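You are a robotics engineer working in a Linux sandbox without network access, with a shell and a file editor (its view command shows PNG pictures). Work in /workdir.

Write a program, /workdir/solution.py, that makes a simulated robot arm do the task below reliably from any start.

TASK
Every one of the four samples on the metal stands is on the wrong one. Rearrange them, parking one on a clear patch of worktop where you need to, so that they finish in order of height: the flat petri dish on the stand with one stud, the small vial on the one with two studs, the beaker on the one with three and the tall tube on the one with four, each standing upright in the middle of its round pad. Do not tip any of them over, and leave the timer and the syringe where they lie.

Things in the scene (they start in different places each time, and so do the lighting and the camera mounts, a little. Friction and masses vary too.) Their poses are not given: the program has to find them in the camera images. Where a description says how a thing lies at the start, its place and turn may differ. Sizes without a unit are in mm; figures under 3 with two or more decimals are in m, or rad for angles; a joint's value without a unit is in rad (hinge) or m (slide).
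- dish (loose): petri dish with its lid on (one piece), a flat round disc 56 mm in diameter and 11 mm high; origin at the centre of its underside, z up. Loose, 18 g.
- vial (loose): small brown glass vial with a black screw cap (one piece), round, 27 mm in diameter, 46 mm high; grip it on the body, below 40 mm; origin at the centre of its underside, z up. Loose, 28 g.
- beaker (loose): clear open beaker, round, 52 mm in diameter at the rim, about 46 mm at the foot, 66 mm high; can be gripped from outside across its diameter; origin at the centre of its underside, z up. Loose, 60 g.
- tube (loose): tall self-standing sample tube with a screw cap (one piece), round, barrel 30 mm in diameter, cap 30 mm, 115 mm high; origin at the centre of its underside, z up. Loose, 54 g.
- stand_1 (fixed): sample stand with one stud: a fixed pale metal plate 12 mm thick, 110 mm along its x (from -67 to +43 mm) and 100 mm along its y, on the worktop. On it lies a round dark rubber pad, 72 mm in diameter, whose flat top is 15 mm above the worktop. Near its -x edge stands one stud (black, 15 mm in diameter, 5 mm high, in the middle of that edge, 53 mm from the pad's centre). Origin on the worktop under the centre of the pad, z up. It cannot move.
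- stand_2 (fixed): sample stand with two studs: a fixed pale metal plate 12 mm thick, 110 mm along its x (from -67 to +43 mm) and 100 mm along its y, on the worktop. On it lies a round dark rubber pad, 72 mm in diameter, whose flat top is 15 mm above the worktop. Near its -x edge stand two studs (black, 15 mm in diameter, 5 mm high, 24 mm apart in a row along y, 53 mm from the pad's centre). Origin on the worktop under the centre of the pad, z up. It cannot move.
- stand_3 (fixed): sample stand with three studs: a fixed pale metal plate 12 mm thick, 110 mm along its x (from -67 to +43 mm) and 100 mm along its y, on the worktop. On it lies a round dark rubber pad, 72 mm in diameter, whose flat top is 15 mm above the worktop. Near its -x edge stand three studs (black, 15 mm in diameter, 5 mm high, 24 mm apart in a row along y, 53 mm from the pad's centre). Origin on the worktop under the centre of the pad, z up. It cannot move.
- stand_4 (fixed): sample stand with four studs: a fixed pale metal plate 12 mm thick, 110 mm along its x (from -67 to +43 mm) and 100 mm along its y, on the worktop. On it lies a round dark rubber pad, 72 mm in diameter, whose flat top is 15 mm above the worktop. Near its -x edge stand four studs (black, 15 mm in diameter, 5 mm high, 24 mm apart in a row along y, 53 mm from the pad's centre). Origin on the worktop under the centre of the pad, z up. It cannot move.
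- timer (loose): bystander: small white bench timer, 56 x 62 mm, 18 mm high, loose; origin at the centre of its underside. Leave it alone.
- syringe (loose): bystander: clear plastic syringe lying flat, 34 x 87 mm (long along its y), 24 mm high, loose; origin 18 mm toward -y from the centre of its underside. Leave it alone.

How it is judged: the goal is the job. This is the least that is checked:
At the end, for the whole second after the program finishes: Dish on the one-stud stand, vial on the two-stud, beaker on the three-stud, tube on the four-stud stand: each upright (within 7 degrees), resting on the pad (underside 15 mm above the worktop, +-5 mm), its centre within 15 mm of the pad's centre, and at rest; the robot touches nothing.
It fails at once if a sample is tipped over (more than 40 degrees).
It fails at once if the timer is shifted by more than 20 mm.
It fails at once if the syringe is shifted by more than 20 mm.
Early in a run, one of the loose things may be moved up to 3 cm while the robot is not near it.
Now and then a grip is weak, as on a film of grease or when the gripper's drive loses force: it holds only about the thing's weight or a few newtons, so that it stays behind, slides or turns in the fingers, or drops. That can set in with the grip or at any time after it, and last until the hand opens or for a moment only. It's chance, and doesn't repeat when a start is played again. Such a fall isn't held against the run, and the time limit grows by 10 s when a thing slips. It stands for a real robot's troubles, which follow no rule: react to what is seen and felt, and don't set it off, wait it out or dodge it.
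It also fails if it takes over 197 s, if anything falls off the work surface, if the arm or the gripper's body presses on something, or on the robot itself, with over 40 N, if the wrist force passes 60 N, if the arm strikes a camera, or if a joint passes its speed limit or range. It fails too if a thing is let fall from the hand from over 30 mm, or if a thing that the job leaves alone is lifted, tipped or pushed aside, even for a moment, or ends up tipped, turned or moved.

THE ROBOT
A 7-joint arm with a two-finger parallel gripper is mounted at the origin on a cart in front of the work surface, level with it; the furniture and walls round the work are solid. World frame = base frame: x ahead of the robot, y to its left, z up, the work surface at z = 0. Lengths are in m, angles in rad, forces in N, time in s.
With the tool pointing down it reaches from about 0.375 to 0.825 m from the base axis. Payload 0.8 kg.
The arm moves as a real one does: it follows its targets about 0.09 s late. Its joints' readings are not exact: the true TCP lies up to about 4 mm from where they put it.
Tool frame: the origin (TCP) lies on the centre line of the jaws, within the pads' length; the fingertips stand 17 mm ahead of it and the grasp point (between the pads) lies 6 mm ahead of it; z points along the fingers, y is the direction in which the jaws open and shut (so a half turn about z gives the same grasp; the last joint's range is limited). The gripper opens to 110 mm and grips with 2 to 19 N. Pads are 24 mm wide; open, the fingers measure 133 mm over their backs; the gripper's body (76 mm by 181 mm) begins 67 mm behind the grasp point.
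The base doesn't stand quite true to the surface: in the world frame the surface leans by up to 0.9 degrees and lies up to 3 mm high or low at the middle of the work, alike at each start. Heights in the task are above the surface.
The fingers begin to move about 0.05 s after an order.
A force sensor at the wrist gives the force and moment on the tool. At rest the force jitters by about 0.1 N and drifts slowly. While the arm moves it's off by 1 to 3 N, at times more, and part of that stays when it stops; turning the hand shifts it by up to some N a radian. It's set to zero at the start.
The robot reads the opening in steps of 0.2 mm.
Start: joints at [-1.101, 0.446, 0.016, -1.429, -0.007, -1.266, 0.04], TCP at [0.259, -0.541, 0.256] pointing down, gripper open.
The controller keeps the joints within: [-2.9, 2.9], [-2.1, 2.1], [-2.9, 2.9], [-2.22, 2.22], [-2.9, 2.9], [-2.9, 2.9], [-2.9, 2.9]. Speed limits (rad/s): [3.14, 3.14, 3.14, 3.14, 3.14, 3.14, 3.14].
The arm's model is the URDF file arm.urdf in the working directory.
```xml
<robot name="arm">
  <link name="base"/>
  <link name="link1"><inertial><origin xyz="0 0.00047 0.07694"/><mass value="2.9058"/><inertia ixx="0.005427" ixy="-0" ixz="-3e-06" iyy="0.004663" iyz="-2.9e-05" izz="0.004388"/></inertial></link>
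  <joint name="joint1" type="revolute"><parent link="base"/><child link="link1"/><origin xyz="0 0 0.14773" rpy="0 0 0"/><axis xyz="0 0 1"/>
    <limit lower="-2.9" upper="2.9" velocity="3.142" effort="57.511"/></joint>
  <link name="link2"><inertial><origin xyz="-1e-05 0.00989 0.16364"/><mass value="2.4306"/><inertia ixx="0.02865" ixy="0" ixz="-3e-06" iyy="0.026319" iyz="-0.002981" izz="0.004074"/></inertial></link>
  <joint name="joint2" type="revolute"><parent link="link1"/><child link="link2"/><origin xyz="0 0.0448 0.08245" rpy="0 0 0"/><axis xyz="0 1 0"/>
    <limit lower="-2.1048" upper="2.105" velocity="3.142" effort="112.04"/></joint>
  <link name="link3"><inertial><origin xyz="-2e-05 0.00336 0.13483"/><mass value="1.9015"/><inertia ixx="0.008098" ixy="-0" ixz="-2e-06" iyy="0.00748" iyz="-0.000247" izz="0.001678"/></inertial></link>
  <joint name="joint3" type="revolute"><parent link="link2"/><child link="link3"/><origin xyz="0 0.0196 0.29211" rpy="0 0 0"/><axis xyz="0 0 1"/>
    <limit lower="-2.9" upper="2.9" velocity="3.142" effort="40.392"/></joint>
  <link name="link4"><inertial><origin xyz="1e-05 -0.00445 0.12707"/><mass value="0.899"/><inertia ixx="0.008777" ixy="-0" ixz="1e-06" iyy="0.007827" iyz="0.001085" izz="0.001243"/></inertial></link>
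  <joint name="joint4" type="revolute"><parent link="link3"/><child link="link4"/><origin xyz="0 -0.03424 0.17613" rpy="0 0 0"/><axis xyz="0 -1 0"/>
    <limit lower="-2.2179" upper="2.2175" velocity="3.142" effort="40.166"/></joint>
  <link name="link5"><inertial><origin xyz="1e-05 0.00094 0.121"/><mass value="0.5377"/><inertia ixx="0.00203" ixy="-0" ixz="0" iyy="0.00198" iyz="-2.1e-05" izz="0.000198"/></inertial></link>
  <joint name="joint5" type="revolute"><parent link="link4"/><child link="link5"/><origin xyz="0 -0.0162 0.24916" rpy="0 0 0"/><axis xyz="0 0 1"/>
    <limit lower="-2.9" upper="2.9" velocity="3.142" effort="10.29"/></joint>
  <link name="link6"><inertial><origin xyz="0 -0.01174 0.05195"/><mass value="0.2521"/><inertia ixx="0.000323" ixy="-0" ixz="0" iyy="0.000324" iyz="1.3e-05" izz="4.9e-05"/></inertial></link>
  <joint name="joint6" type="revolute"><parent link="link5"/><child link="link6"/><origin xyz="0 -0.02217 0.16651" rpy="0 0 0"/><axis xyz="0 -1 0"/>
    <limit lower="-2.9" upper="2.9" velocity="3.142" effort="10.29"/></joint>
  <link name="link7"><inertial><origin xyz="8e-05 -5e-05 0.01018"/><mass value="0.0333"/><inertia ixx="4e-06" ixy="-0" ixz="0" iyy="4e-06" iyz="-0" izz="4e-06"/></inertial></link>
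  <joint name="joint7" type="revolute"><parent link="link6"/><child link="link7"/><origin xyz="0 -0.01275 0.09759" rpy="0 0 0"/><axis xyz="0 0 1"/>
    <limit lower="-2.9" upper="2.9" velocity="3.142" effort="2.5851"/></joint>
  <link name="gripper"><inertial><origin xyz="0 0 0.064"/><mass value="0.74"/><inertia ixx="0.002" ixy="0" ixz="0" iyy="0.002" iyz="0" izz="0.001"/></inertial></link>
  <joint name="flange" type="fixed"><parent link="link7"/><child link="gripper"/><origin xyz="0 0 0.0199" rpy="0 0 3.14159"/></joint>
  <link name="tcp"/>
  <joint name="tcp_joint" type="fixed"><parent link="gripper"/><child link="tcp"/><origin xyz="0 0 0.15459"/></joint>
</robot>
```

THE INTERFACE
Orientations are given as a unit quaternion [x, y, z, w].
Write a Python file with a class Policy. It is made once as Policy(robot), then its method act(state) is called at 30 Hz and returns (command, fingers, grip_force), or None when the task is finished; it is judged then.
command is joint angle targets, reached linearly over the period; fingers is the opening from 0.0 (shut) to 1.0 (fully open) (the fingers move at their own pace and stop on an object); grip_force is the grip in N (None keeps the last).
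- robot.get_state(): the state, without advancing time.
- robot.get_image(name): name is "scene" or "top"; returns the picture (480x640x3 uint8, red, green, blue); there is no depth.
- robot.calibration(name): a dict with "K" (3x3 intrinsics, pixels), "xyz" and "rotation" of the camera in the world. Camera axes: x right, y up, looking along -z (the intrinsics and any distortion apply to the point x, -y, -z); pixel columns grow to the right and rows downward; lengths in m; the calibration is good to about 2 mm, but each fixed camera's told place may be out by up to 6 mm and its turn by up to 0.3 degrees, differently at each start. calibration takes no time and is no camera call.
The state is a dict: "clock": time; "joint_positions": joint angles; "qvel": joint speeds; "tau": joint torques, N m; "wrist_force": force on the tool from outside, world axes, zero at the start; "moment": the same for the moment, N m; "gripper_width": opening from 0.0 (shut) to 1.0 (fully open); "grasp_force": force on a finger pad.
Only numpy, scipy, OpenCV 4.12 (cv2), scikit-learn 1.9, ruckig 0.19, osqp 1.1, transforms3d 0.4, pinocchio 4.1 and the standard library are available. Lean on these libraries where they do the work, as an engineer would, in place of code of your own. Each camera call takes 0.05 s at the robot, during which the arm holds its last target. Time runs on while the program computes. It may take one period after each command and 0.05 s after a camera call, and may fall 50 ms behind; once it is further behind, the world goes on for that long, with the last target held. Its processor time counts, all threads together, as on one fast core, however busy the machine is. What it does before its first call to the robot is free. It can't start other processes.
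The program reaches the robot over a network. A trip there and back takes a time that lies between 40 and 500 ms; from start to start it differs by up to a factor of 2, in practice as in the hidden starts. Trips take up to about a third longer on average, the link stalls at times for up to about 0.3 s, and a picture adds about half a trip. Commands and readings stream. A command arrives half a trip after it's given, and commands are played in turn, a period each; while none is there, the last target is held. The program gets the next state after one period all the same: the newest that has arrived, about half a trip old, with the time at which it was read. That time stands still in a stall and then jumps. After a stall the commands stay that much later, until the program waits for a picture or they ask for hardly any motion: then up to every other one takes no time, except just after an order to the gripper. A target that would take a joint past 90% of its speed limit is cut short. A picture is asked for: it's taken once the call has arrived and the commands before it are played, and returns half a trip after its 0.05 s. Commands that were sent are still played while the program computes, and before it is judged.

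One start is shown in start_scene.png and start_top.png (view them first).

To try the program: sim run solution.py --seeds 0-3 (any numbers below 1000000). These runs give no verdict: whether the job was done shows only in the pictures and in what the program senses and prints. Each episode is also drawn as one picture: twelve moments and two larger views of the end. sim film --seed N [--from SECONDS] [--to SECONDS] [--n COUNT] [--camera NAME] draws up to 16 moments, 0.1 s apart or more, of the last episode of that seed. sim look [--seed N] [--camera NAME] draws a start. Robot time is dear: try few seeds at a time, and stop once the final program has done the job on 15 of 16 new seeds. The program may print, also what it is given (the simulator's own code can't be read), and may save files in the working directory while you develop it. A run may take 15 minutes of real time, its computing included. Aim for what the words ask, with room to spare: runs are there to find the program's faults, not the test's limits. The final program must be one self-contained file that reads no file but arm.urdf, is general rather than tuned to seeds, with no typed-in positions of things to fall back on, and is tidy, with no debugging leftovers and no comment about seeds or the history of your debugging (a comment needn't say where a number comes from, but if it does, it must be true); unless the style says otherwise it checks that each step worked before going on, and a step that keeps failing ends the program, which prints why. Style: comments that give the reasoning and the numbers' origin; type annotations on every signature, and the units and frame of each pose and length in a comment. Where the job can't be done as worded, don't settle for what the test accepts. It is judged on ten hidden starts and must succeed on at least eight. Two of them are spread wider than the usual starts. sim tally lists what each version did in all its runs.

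View /workdir/start_scene.png

View /workdir/start_top.png

```bash
cd /workdir; ls -la; sim --help; sim run --help; sim look --help; sim film --help; nproc; python -V
```

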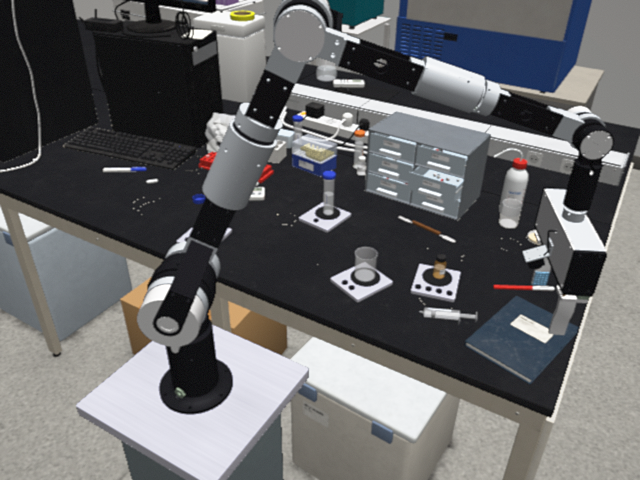

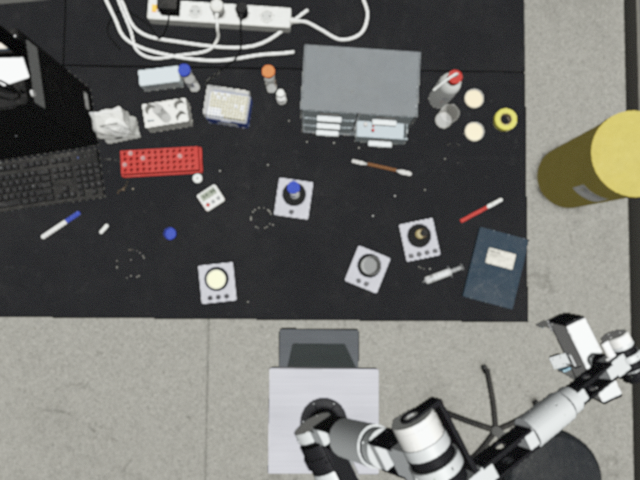

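```text
total 952
drwxr-xr-x  3 agent agent   4096 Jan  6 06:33 .
drwxr-xr-x 23 root  root    4096 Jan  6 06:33 ..
-rw-r--r--  1 agent agent   3439 Jan  1  1970 arm.urdf
drwxr-xr-x  2 agent agent   4096 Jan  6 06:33 pics
-rw-r--r--  1 agent agent 483684 Jan  1  1970 start_scene.png
-rw-r--r--  1 agent agent 467168 Jan  1  1970 start_top.png
usage: sim [-h] {run,look,film,tally} ...

positional arguments:
  {run,look,film,tally}

options:
  -h, --help            show this help message and exit
usage: sim run [-h] [--seeds SEEDS] [--film] program

positional arguments:
  program

options:
  -h, --help     show this help message and exit
  --seeds SEEDS
  --film
usage: sim look [-h] [--seed SEED] [--camera CAMERA]

options:
  -h, --help       show this help message and exit
  --seed SEED
  --camera CAMERA
usage: sim film [-h] [--seed SEED] [--from START] [--to STOP] [--n N]
                [--camera CAMERA]

options:
  -h, --help       show this help message and exit
  --seed SEED
  --from START
  --to STOP
  --n N
  --camera CAMERA
4
Python 3.13.15
```

```bash
cd /workdir; for s in 0 1 2; do sim look --seed $s; sim look --seed $s --camera top; done; ls pics; sim tally
```

```text
picture: /workdir/pics/look_1.png
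picture: /workdir/pics/look_2.png
picture: /workdir/pics/look_3.png
picture: /workdir/pics/look_4.png
picture: /workdir/pics/look_5.png
picture: /workdir/pics/look_6.png
look_1.png
look_2.png
look_3.png
look_4.png
look_5.png
look_6.png
no runs yet
```

```bash
cd /workdir; python -c "
import cv2,numpy as np
ims=[cv2.imread(f'pics/look_{i}.png') for i in range(1,7)]
print([i.shape for i in ims])
cv2.imwrite('m.png',np.vstack([np.hstack(ims[i:i+2]) for i in (0,2,4)]))
a=cv2.imread('start_top.png')[150:320,180:480]; b=cv2.imread('start_scene.png')[160:330,240:540]
cv2.imwrite('z.png',cv2.resize(np.vstack([a,b]),None,fx=4,fy=4,interpolation=cv2.INTER_CUBIC))
"
```

View /workdir/m.png

View /workdir/z.png

```text
[(480, 640, 3), (480, 640, 3), (480, 640, 3), (480, 640, 3), (480, 640, 3), (480, 640, 3)]
```

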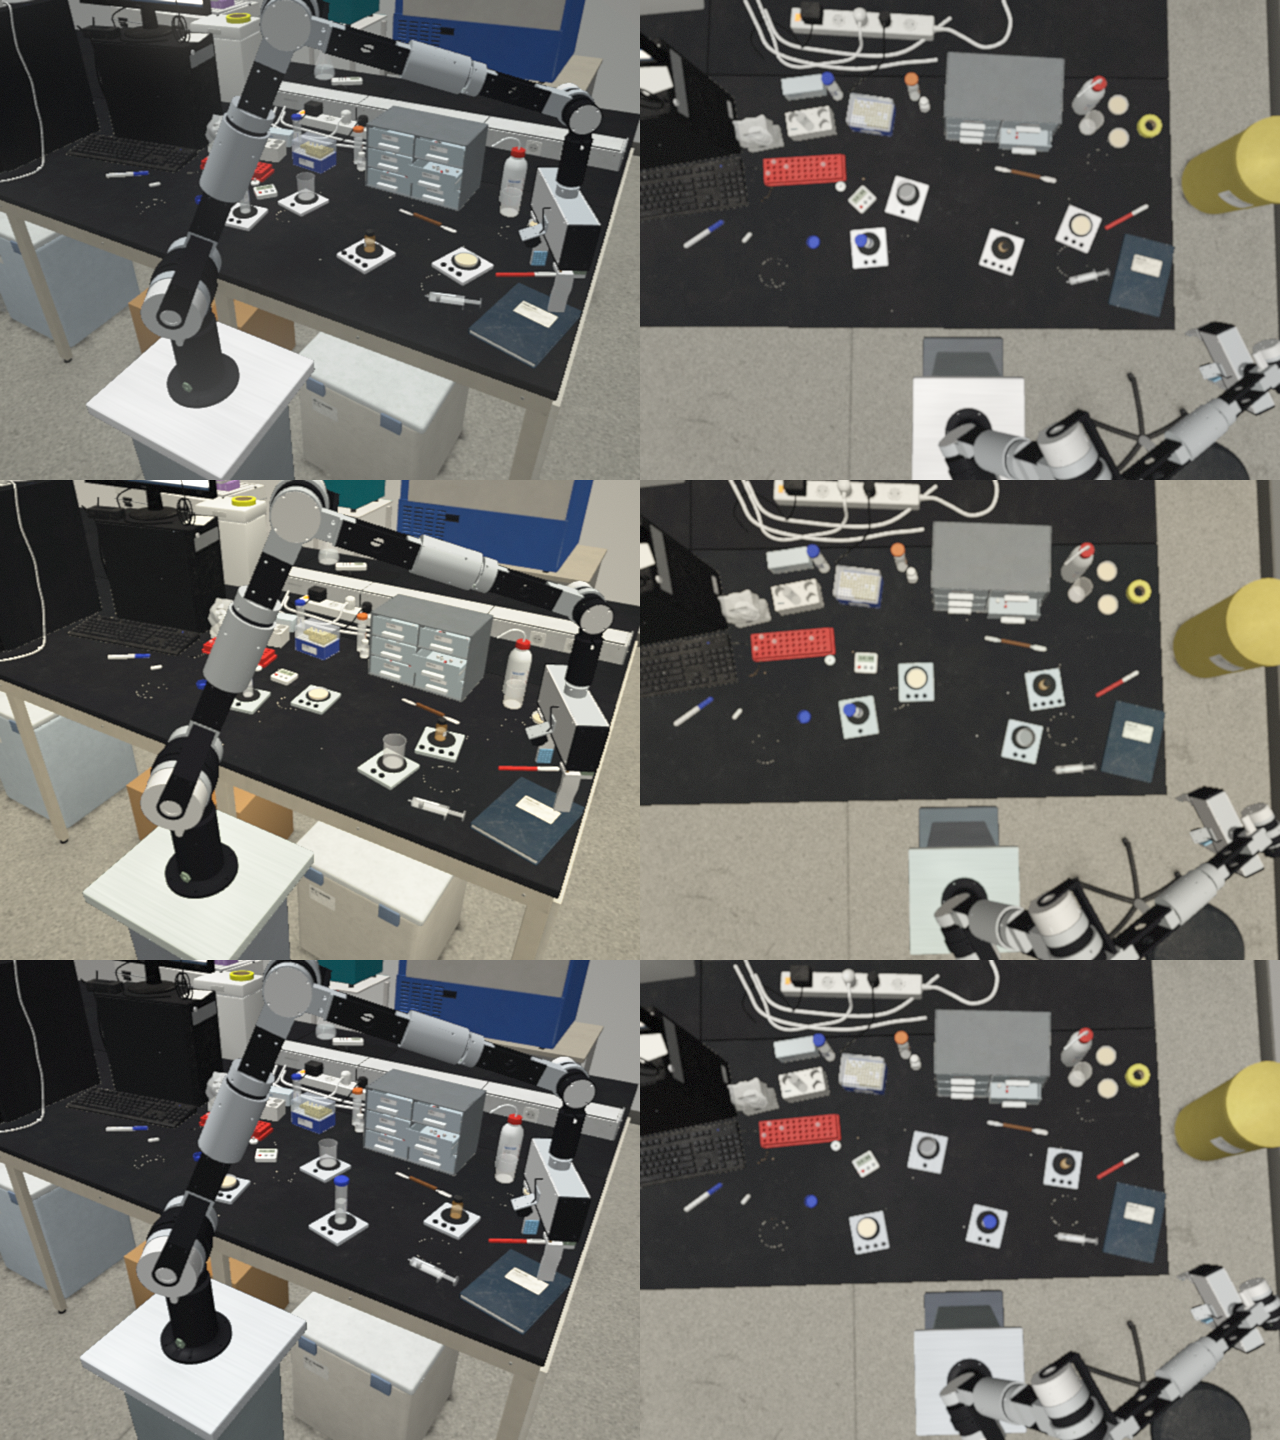

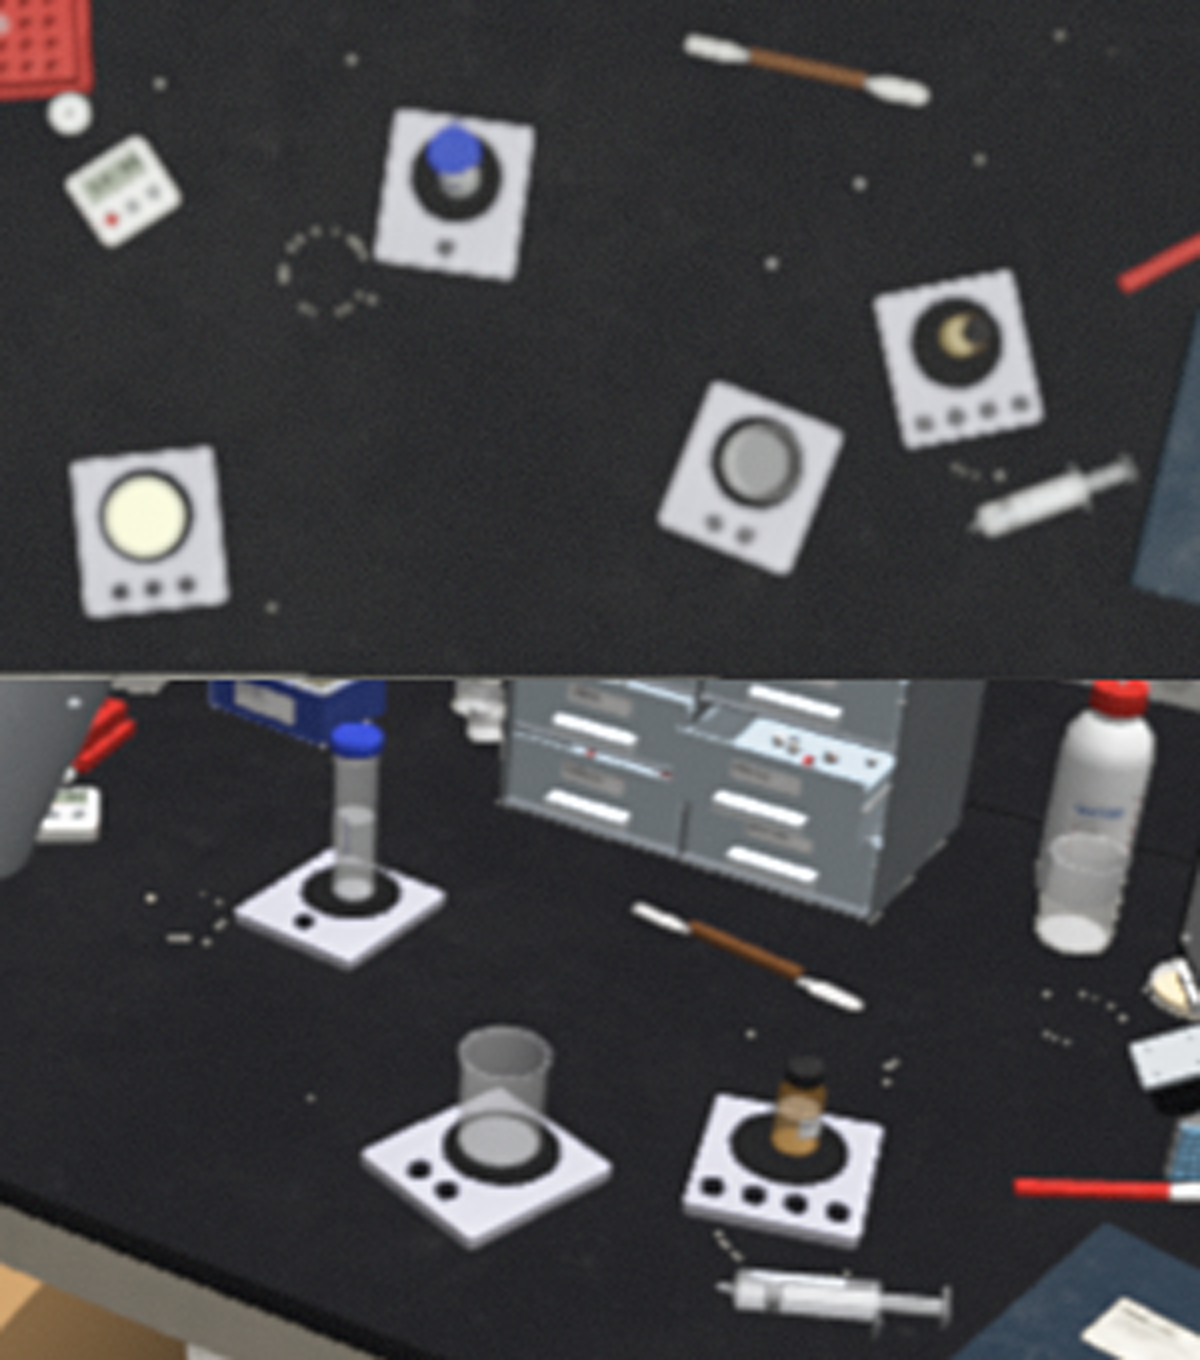

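```bash
mkdir -p /workdir/dev/d; cd /workdir; cat > dev/probe0.py <<'E'
import numpy as np, pickle, time
class Policy:
    def __init__(s, robot):
        s.r=robot; s.n=0
    def act(s, st):
        if s.n==0:
            print(st)
            d={}
            for c in ('top','scene'):
                d[c]=(s.r.calibration(c), s.r.get_image(c)); print(d[c][0], s.r.get_state()['clock'])
            pickle.dump(d,open('dev/d/p0_%d.pkl'%(time.time()*1000),'wb'))
        s.n+=1
        if s.n>3: return None
        return st['joint_positions'],1.0,None
E
sim run dev/probe0.py --seeds 0-1; ls dev/d pics
python -c "
import pinocchio as pin, numpy as np
m=pin.buildModelFromUrdf('arm.urdf');d=m.createData()
pin.framesForwardKinematics(m,d,np.array([-1.101, 0.446, 0.016, -1.429, -0.007, -1.266, 0.04]))
print(d.oMf[m.getFrameId('tcp')]); print([o.translation.round(3) for o in d.oMi])"
```

```text
seed 0: ran (1.77 s)
  peaks (forces smoothed over 0.04 s; joint_speed as a share of its limit): {'wrist_N': 0.01, 'joint_speed': 0.0}
  printed:
    {'clock': 0.0, 'joint_positions': array([-1.10080046,  0.44682834,  0.01568907, -1.43008959, -0.00682482,
           -1.26623173,  0.04042051]), 'qvel': array([-0.00168359, -0.0006814 , -0.00165052, -0.00023   ,  0.00067027,
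            0.00242988,  0.00012957]), 'tau': array([-1.38662619e-01, -2.08375788e+01, -5.76827238e-01,  8.99997211e+00,
           -3.31371967e-01,  6.39850324e-03,  1.33524853e-02]), 'wrist_force': array([0., 0., 0.]), 'moment': array([-0.00346011, -0.00223813, -0.00520455]), 'grasp_force': 0.0, 'gripper_width': 1.000546249089585}
    {'K': array([[463.09242713,   0.        , 312.95604713],
           [  0.        , 463.09242713, 245.89856702],
           [  0.        ,   0.        ,   1.        ]]), 'xyz': array([0.45067503, 0.03298003, 1.35447399]), 'rotation': array([ 0.02559025, -0.0179938 , -0.70592691,  0.70759349])} 0.125
    {'K': array([[578.77720078,   0.        , 324.73559246],
           [  0.        , 578.77720078, 233.54342948],
           [  0.        ,   0.        ,   1.        ]]), 'xyz': array([-0.55406335, -0.61715281,  0.8327694 ]), 'rotation': array([ 0.42200499, -0.2268972 , -0.45074705,  0.75316435])} 0.2667
seed 1: ran (1.74 s)
  peaks (forces smoothed over 0.04 s; joint_speed as a share of its limit): {'wrist_N': 0.01, 'joint_speed': 0.0}
  printed:
    {'clock': 0.0, 'joint_positions': array([-1.10078725,  0.44684044,  0.01567065, -1.43010274, -0.00682109,
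           -1.26619678,  0.04039439]), 'qvel': array([-1.43524737e-03, -5.06909695e-05,  1.58961174e-03,  1.23919032e-03,
            8.83446658e-04,  1.14078050e-03,  6.16124042e-04]), 'tau': array([-1.36714931e-01, -2.08230861e+01, -5.69860096e-01,  9.01722398e+00,
           -3.18462104e-01,  1.19646939e-02,  1.31255694e-02]), 'wrist_force': array([0., 0., 0.]), 'moment': array([ 0.00513591, -0.01175072,  0.00347657]), 'grasp_force': 0.0, 'gripper_width': 1.000546249089585}
    {'K': array([[463.09242713,   0.        , 312.95604713],
           [  0.        , 463.09242713, 245.89856702],
           [  0.        ,   0.        ,   1.        ]]), 'xyz': array([0.45045107, 0.02234482, 1.34986041]), 'rotation': array([-0.01519303,  0.01094974,  0.7138168 , -0.70008203])} 0.1167
    {'K': array([[578.77720078,   0.        , 324.73559246],
           [  0.        , 578.77720078, 233.54342948],
           [  0.        ,   0.        ,   1.        ]]), 'xyz': array([-0.53789213, -0.59880183,  0.83566154]), 'rotation': array([ 0.42067985, -0.23429963, -0.4396003 ,  0.75821087])} 0.25
seed 0 drawn, picture: /workdir/pics/film_2_0.png
seed 1 drawn, picture: /workdir/pics/film_2_1.png
2 run
dev/d:
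p0_1799217345334.pkl
p0_1799217345450.pkl

pics:
film_2_0.png
film_2_1.png
look_1.png
look_2.png
look_3.png
look_4.png
look_5.png
look_6.png
  R =
    0.431658    -0.902037  0.000500744
   -0.902037    -0.431658 -0.000470441
 0.000640505  -0.00024862           -1
  p =   0.25887 -0.541469  0.255696

[array([0., 0., 0.]), array([0.   , 0.   , 0.148]), array([0.04, 0.02, 0.23]), array([ 0.114, -0.083,  0.494]), array([ 0.119, -0.167,  0.652]), array([ 0.215, -0.385,  0.578]), array([ 0.27 , -0.535,  0.528]), array([ 0.259, -0.541,  0.43 ])]
```

```bash
cd /workdir; cat > dev/u.py <<'E'
import numpy as np, cv2, pickle, glob
from scipy.spatial.transform import Rotation as Ro
def proj(cal,P):
    R=Ro.from_quat(cal['rotation']).as_matrix(); p=(np.asarray(P)-cal['xyz'])@R*np.array([1,-1,-1])
    u=p@cal['K'].T; return u[...,:2]/u[...,2:]
def rect(cal,im,z,res=0.001,x=(0.2,1.0),y=(-0.7,0.7)):
    X,Y=np.meshgrid(np.arange(x[1],x[0],-res),np.arange(y[1],y[0],-res),indexing='ij')
    uv=proj(cal,np.stack([X,Y,X*0+z],-1)).astype(np.float32)
    return cv2.remap(im,uv[...,0],uv[...,1],cv2.INTER_CUBIC)
E
python -c "
import sys; sys.path.insert(0,'dev')
from u import *
d=pickle.load(open(sorted(glob.glob('dev/d/p0*'))[0],'rb'))
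o=[]
for c in d:
    r=rect(*d[c],0.012).copy()
    for x in range(0,800,100): cv2.line(r,(0,x),(1400,x),(0,90,0)); cv2.putText(r,'%.1f'%(1-x/1000),(0,x+15),0,.5,(255,255,0))
    for y in range(0,1400,100): cv2.line(r,(y,0),(y,800),(0,90,0)); cv2.putText(r,'%.1f'%(.7-y/1000),(y,790),0,.5,(255,255,0))
    o.append(r)
cv2.imwrite('m.png',np.vstack(o)[...,::-1])"
```

View /workdir/m.png

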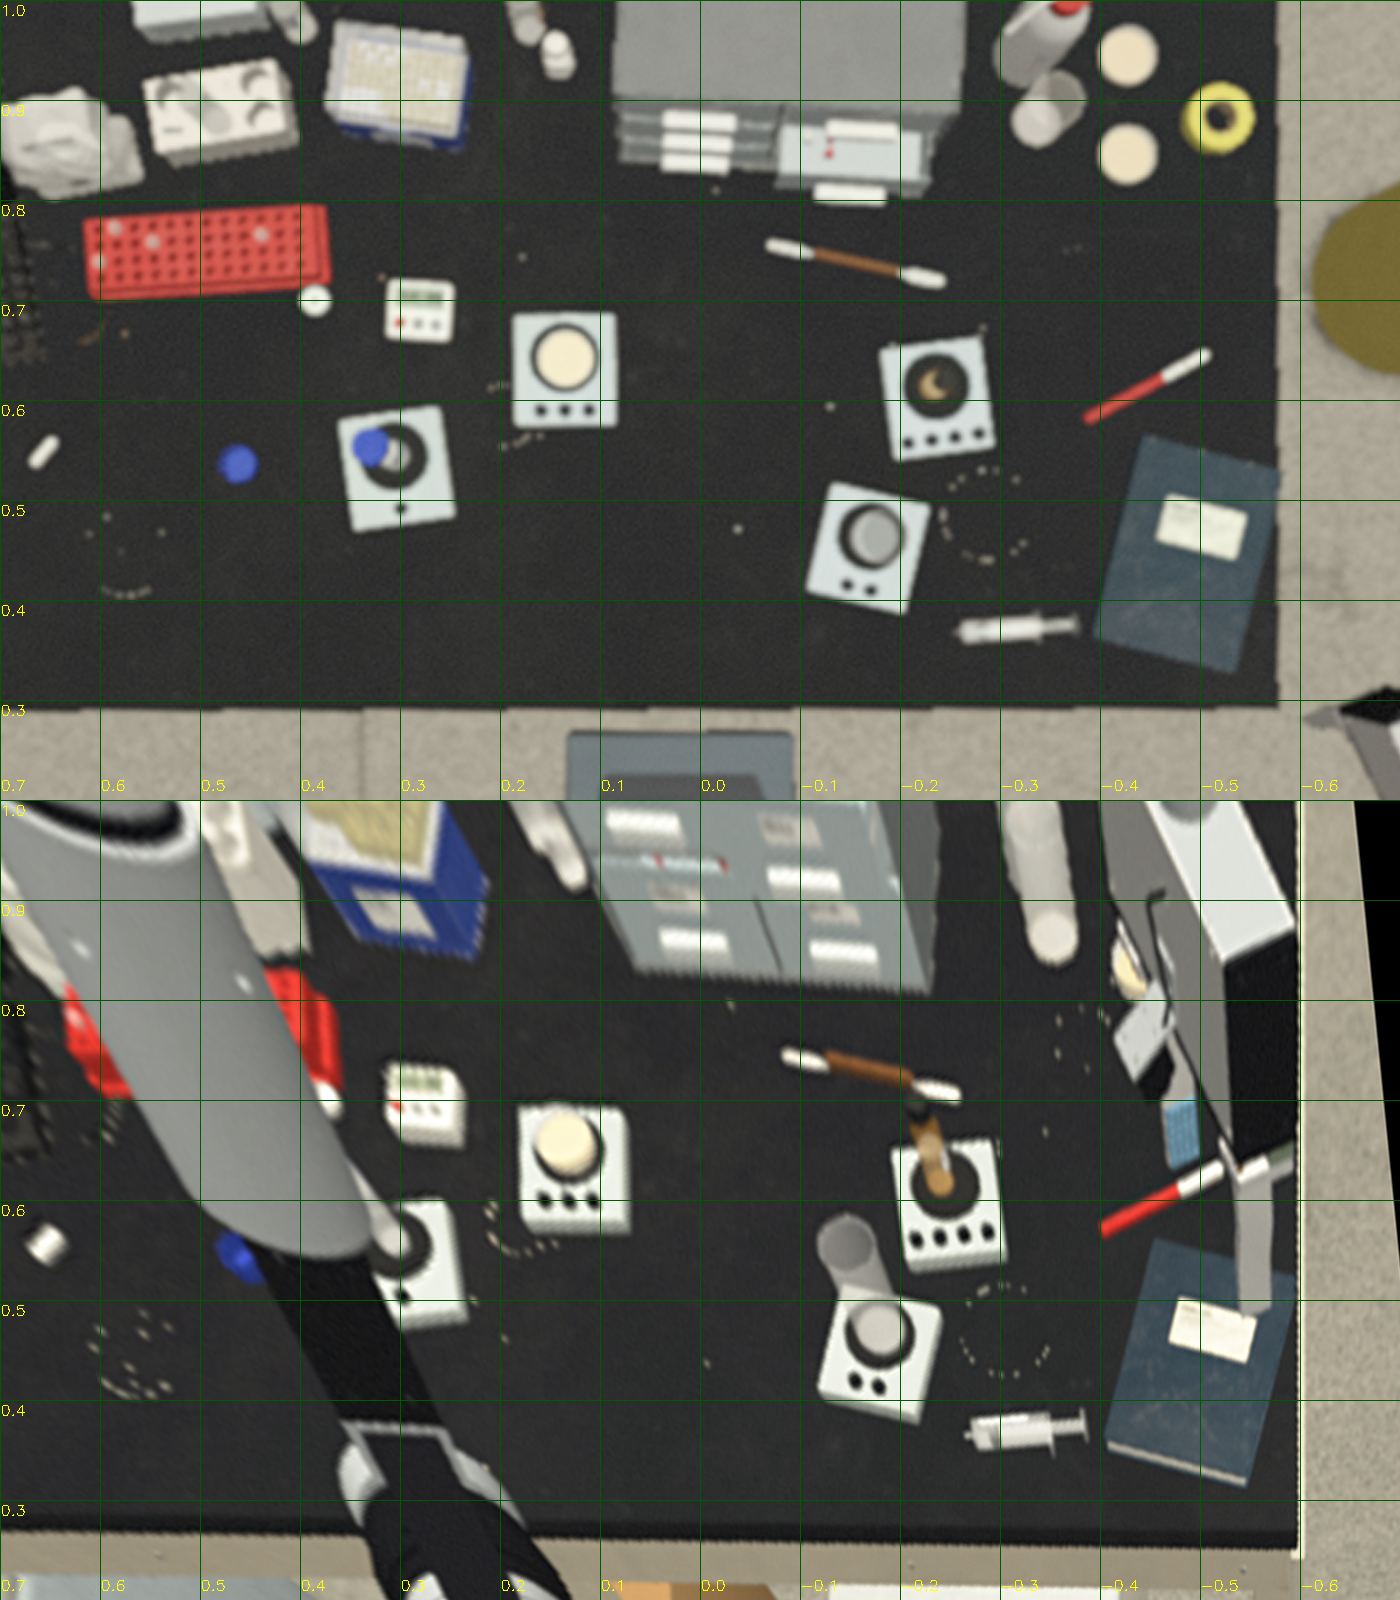

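```bash
cd /workdir; cat > dev/base.py <<'E'
import numpy as np, pickle, time, pinocchio as pin
from scipy.spatial.transform import Rotation as Ro
M=pin.buildModelFromUrdf('arm.urdf');D=M.createData();F=M.getFrameId('tcp')
def fk(q):
    pin.framesForwardKinematics(M,D,np.asarray(q)); T=D.oMf[F]; return T.translation.copy(),T.rotation.copy()
def down(yaw): return Ro.from_euler('z',yaw).as_matrix()@np.diag([1.,-1,-1])
def ik(p,R,q):
    q=np.array(q); fr=[0,1,3,4,5,6]
    for i in range(50):
        a,B=fk(q); e=np.r_[p-a,pin.log3(R@B.T)]
        if np.abs(e).max()<1e-6: break
        J=pin.computeFrameJacobian(M,D,q,F,pin.LOCAL_WORLD_ALIGNED)[:,fr]
        q[fr]+=np.clip(np.linalg.solve(J.T@J+1e-6*np.eye(6),J.T@e),-.3,.3)
    return q
class Base:
    def __init__(s,r):
        s.r=r; s.g=None; s.f=1.0; s.gf=10; s.log=[]; s.pics=[]
    def act(s,st):
        s.st=st
        if s.g is None: s.q=np.array(st['joint_positions']); s.g=s.run()
        try: next(s.g)
        except StopIteration:
            pickle.dump(dict(log=s.log,pics=s.pics,cal={c:s.r.calibration(c) for c in('top','scene')}),open('dev/d/%s_%d.pkl'%(s.name,time.time()*1000),'wb')); return None
        s.log.append((st,s.q.copy(),s.f))
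        return s.q,s.f,s.gf
    def wait(s,t):
        for i in range(int(t*30)): yield
    def mj(s,p,R,T):
        q0=s.q.copy(); q1=ik(np.array(p),R,q0); n=int(T*30)
        for i in range(1,n+1):
            u=i/n; s.q=q0+(q1-q0)*u**3*(10-15*u+6*u*u); yield
    def ml(s,p,T):
        p0,R=fk(s.q); n=int(T*30)
        for i in range(1,n+1):
            u=i/n; s.q=ik(p0+(np.array(p)-p0)*u**3*(10-15*u+6*u*u),R,s.q); yield
    def pic(s,tag):
        s.pics.append((tag,s.r.get_image('top'),s.r.get_image('scene'),s.r.get_state(),s.q.copy()))
    def touch(s,v=0.006):
        yield from s.wait(0.8)
        f0=s.st['wrist_force'][2]; p,R=fk(s.q)
        while s.st['wrist_force'][2]-f0<3 and p[2]>0:
            p[2]-=v/30; s.q=ik(p,R,s.q); yield
        print('touch',fk(s.st['joint_positions'])[0].round(4),p.round(4),s.st['clock'])
        yield from s.wait(0.5)
E
cat dev/base.py > dev/probe1.py; cat >> dev/probe1.py <<'E'
class Policy(Base):
    name='p1'
    def run(s):
        yield from s.mj([0.45,0.0,0.25],down(0),2.0)
        for yaw,z in ((0,.25),(0,.06),(1.57,.06),(-1.57,.06)):
            yield from s.mj([0.45,0.0,z],down(yaw),1.5); yield from s.wait(.4); s.pic('open')
            s.f=0; yield from s.wait(1.5); s.pic('shut'); s.f=1; yield from s.wait(.3)
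        s.f=0.3
        for x,y in ((0.45,0),(0.70,0),(0.40,0.35),(0.5,-0.33)):
            yield from s.mj([x,y,.2],down(0),1.5)
            yield from s.ml([x,y,.03],1.2)
            yield from s.touch()
            yield from s.ml([x,y,.2],1.)
        yield from s.mj([0.12,0.43,0.28],down(1.3),2.5);yield from s.wait(.4); s.pic('left')
E
sim run dev/probe1.py --seeds 1
```

```text
seed 1: ran (55.2 s, 0.09 s of it while the program computed)
  peaks (forces smoothed over 0.04 s; joint_speed as a share of its limit): {'wrist_N': 17.56, 'joint_speed': 0.9}
  printed:
    touch [ 0.45   -0.      0.0146] [0.45   0.     0.0136] 25.5583
    touch [ 0.7    -0.      0.0145] [ 0.7    -0.      0.0132] 33.3583
    touch [0.3999 0.3501 0.0188] [0.4    0.35   0.0164] 40.625
    touch [ 0.5001 -0.3299  0.0106] [ 0.5    -0.33    0.0094] 49.0583
seed 1 drawn, picture: /workdir/pics/film_3_1.png
1 run
```

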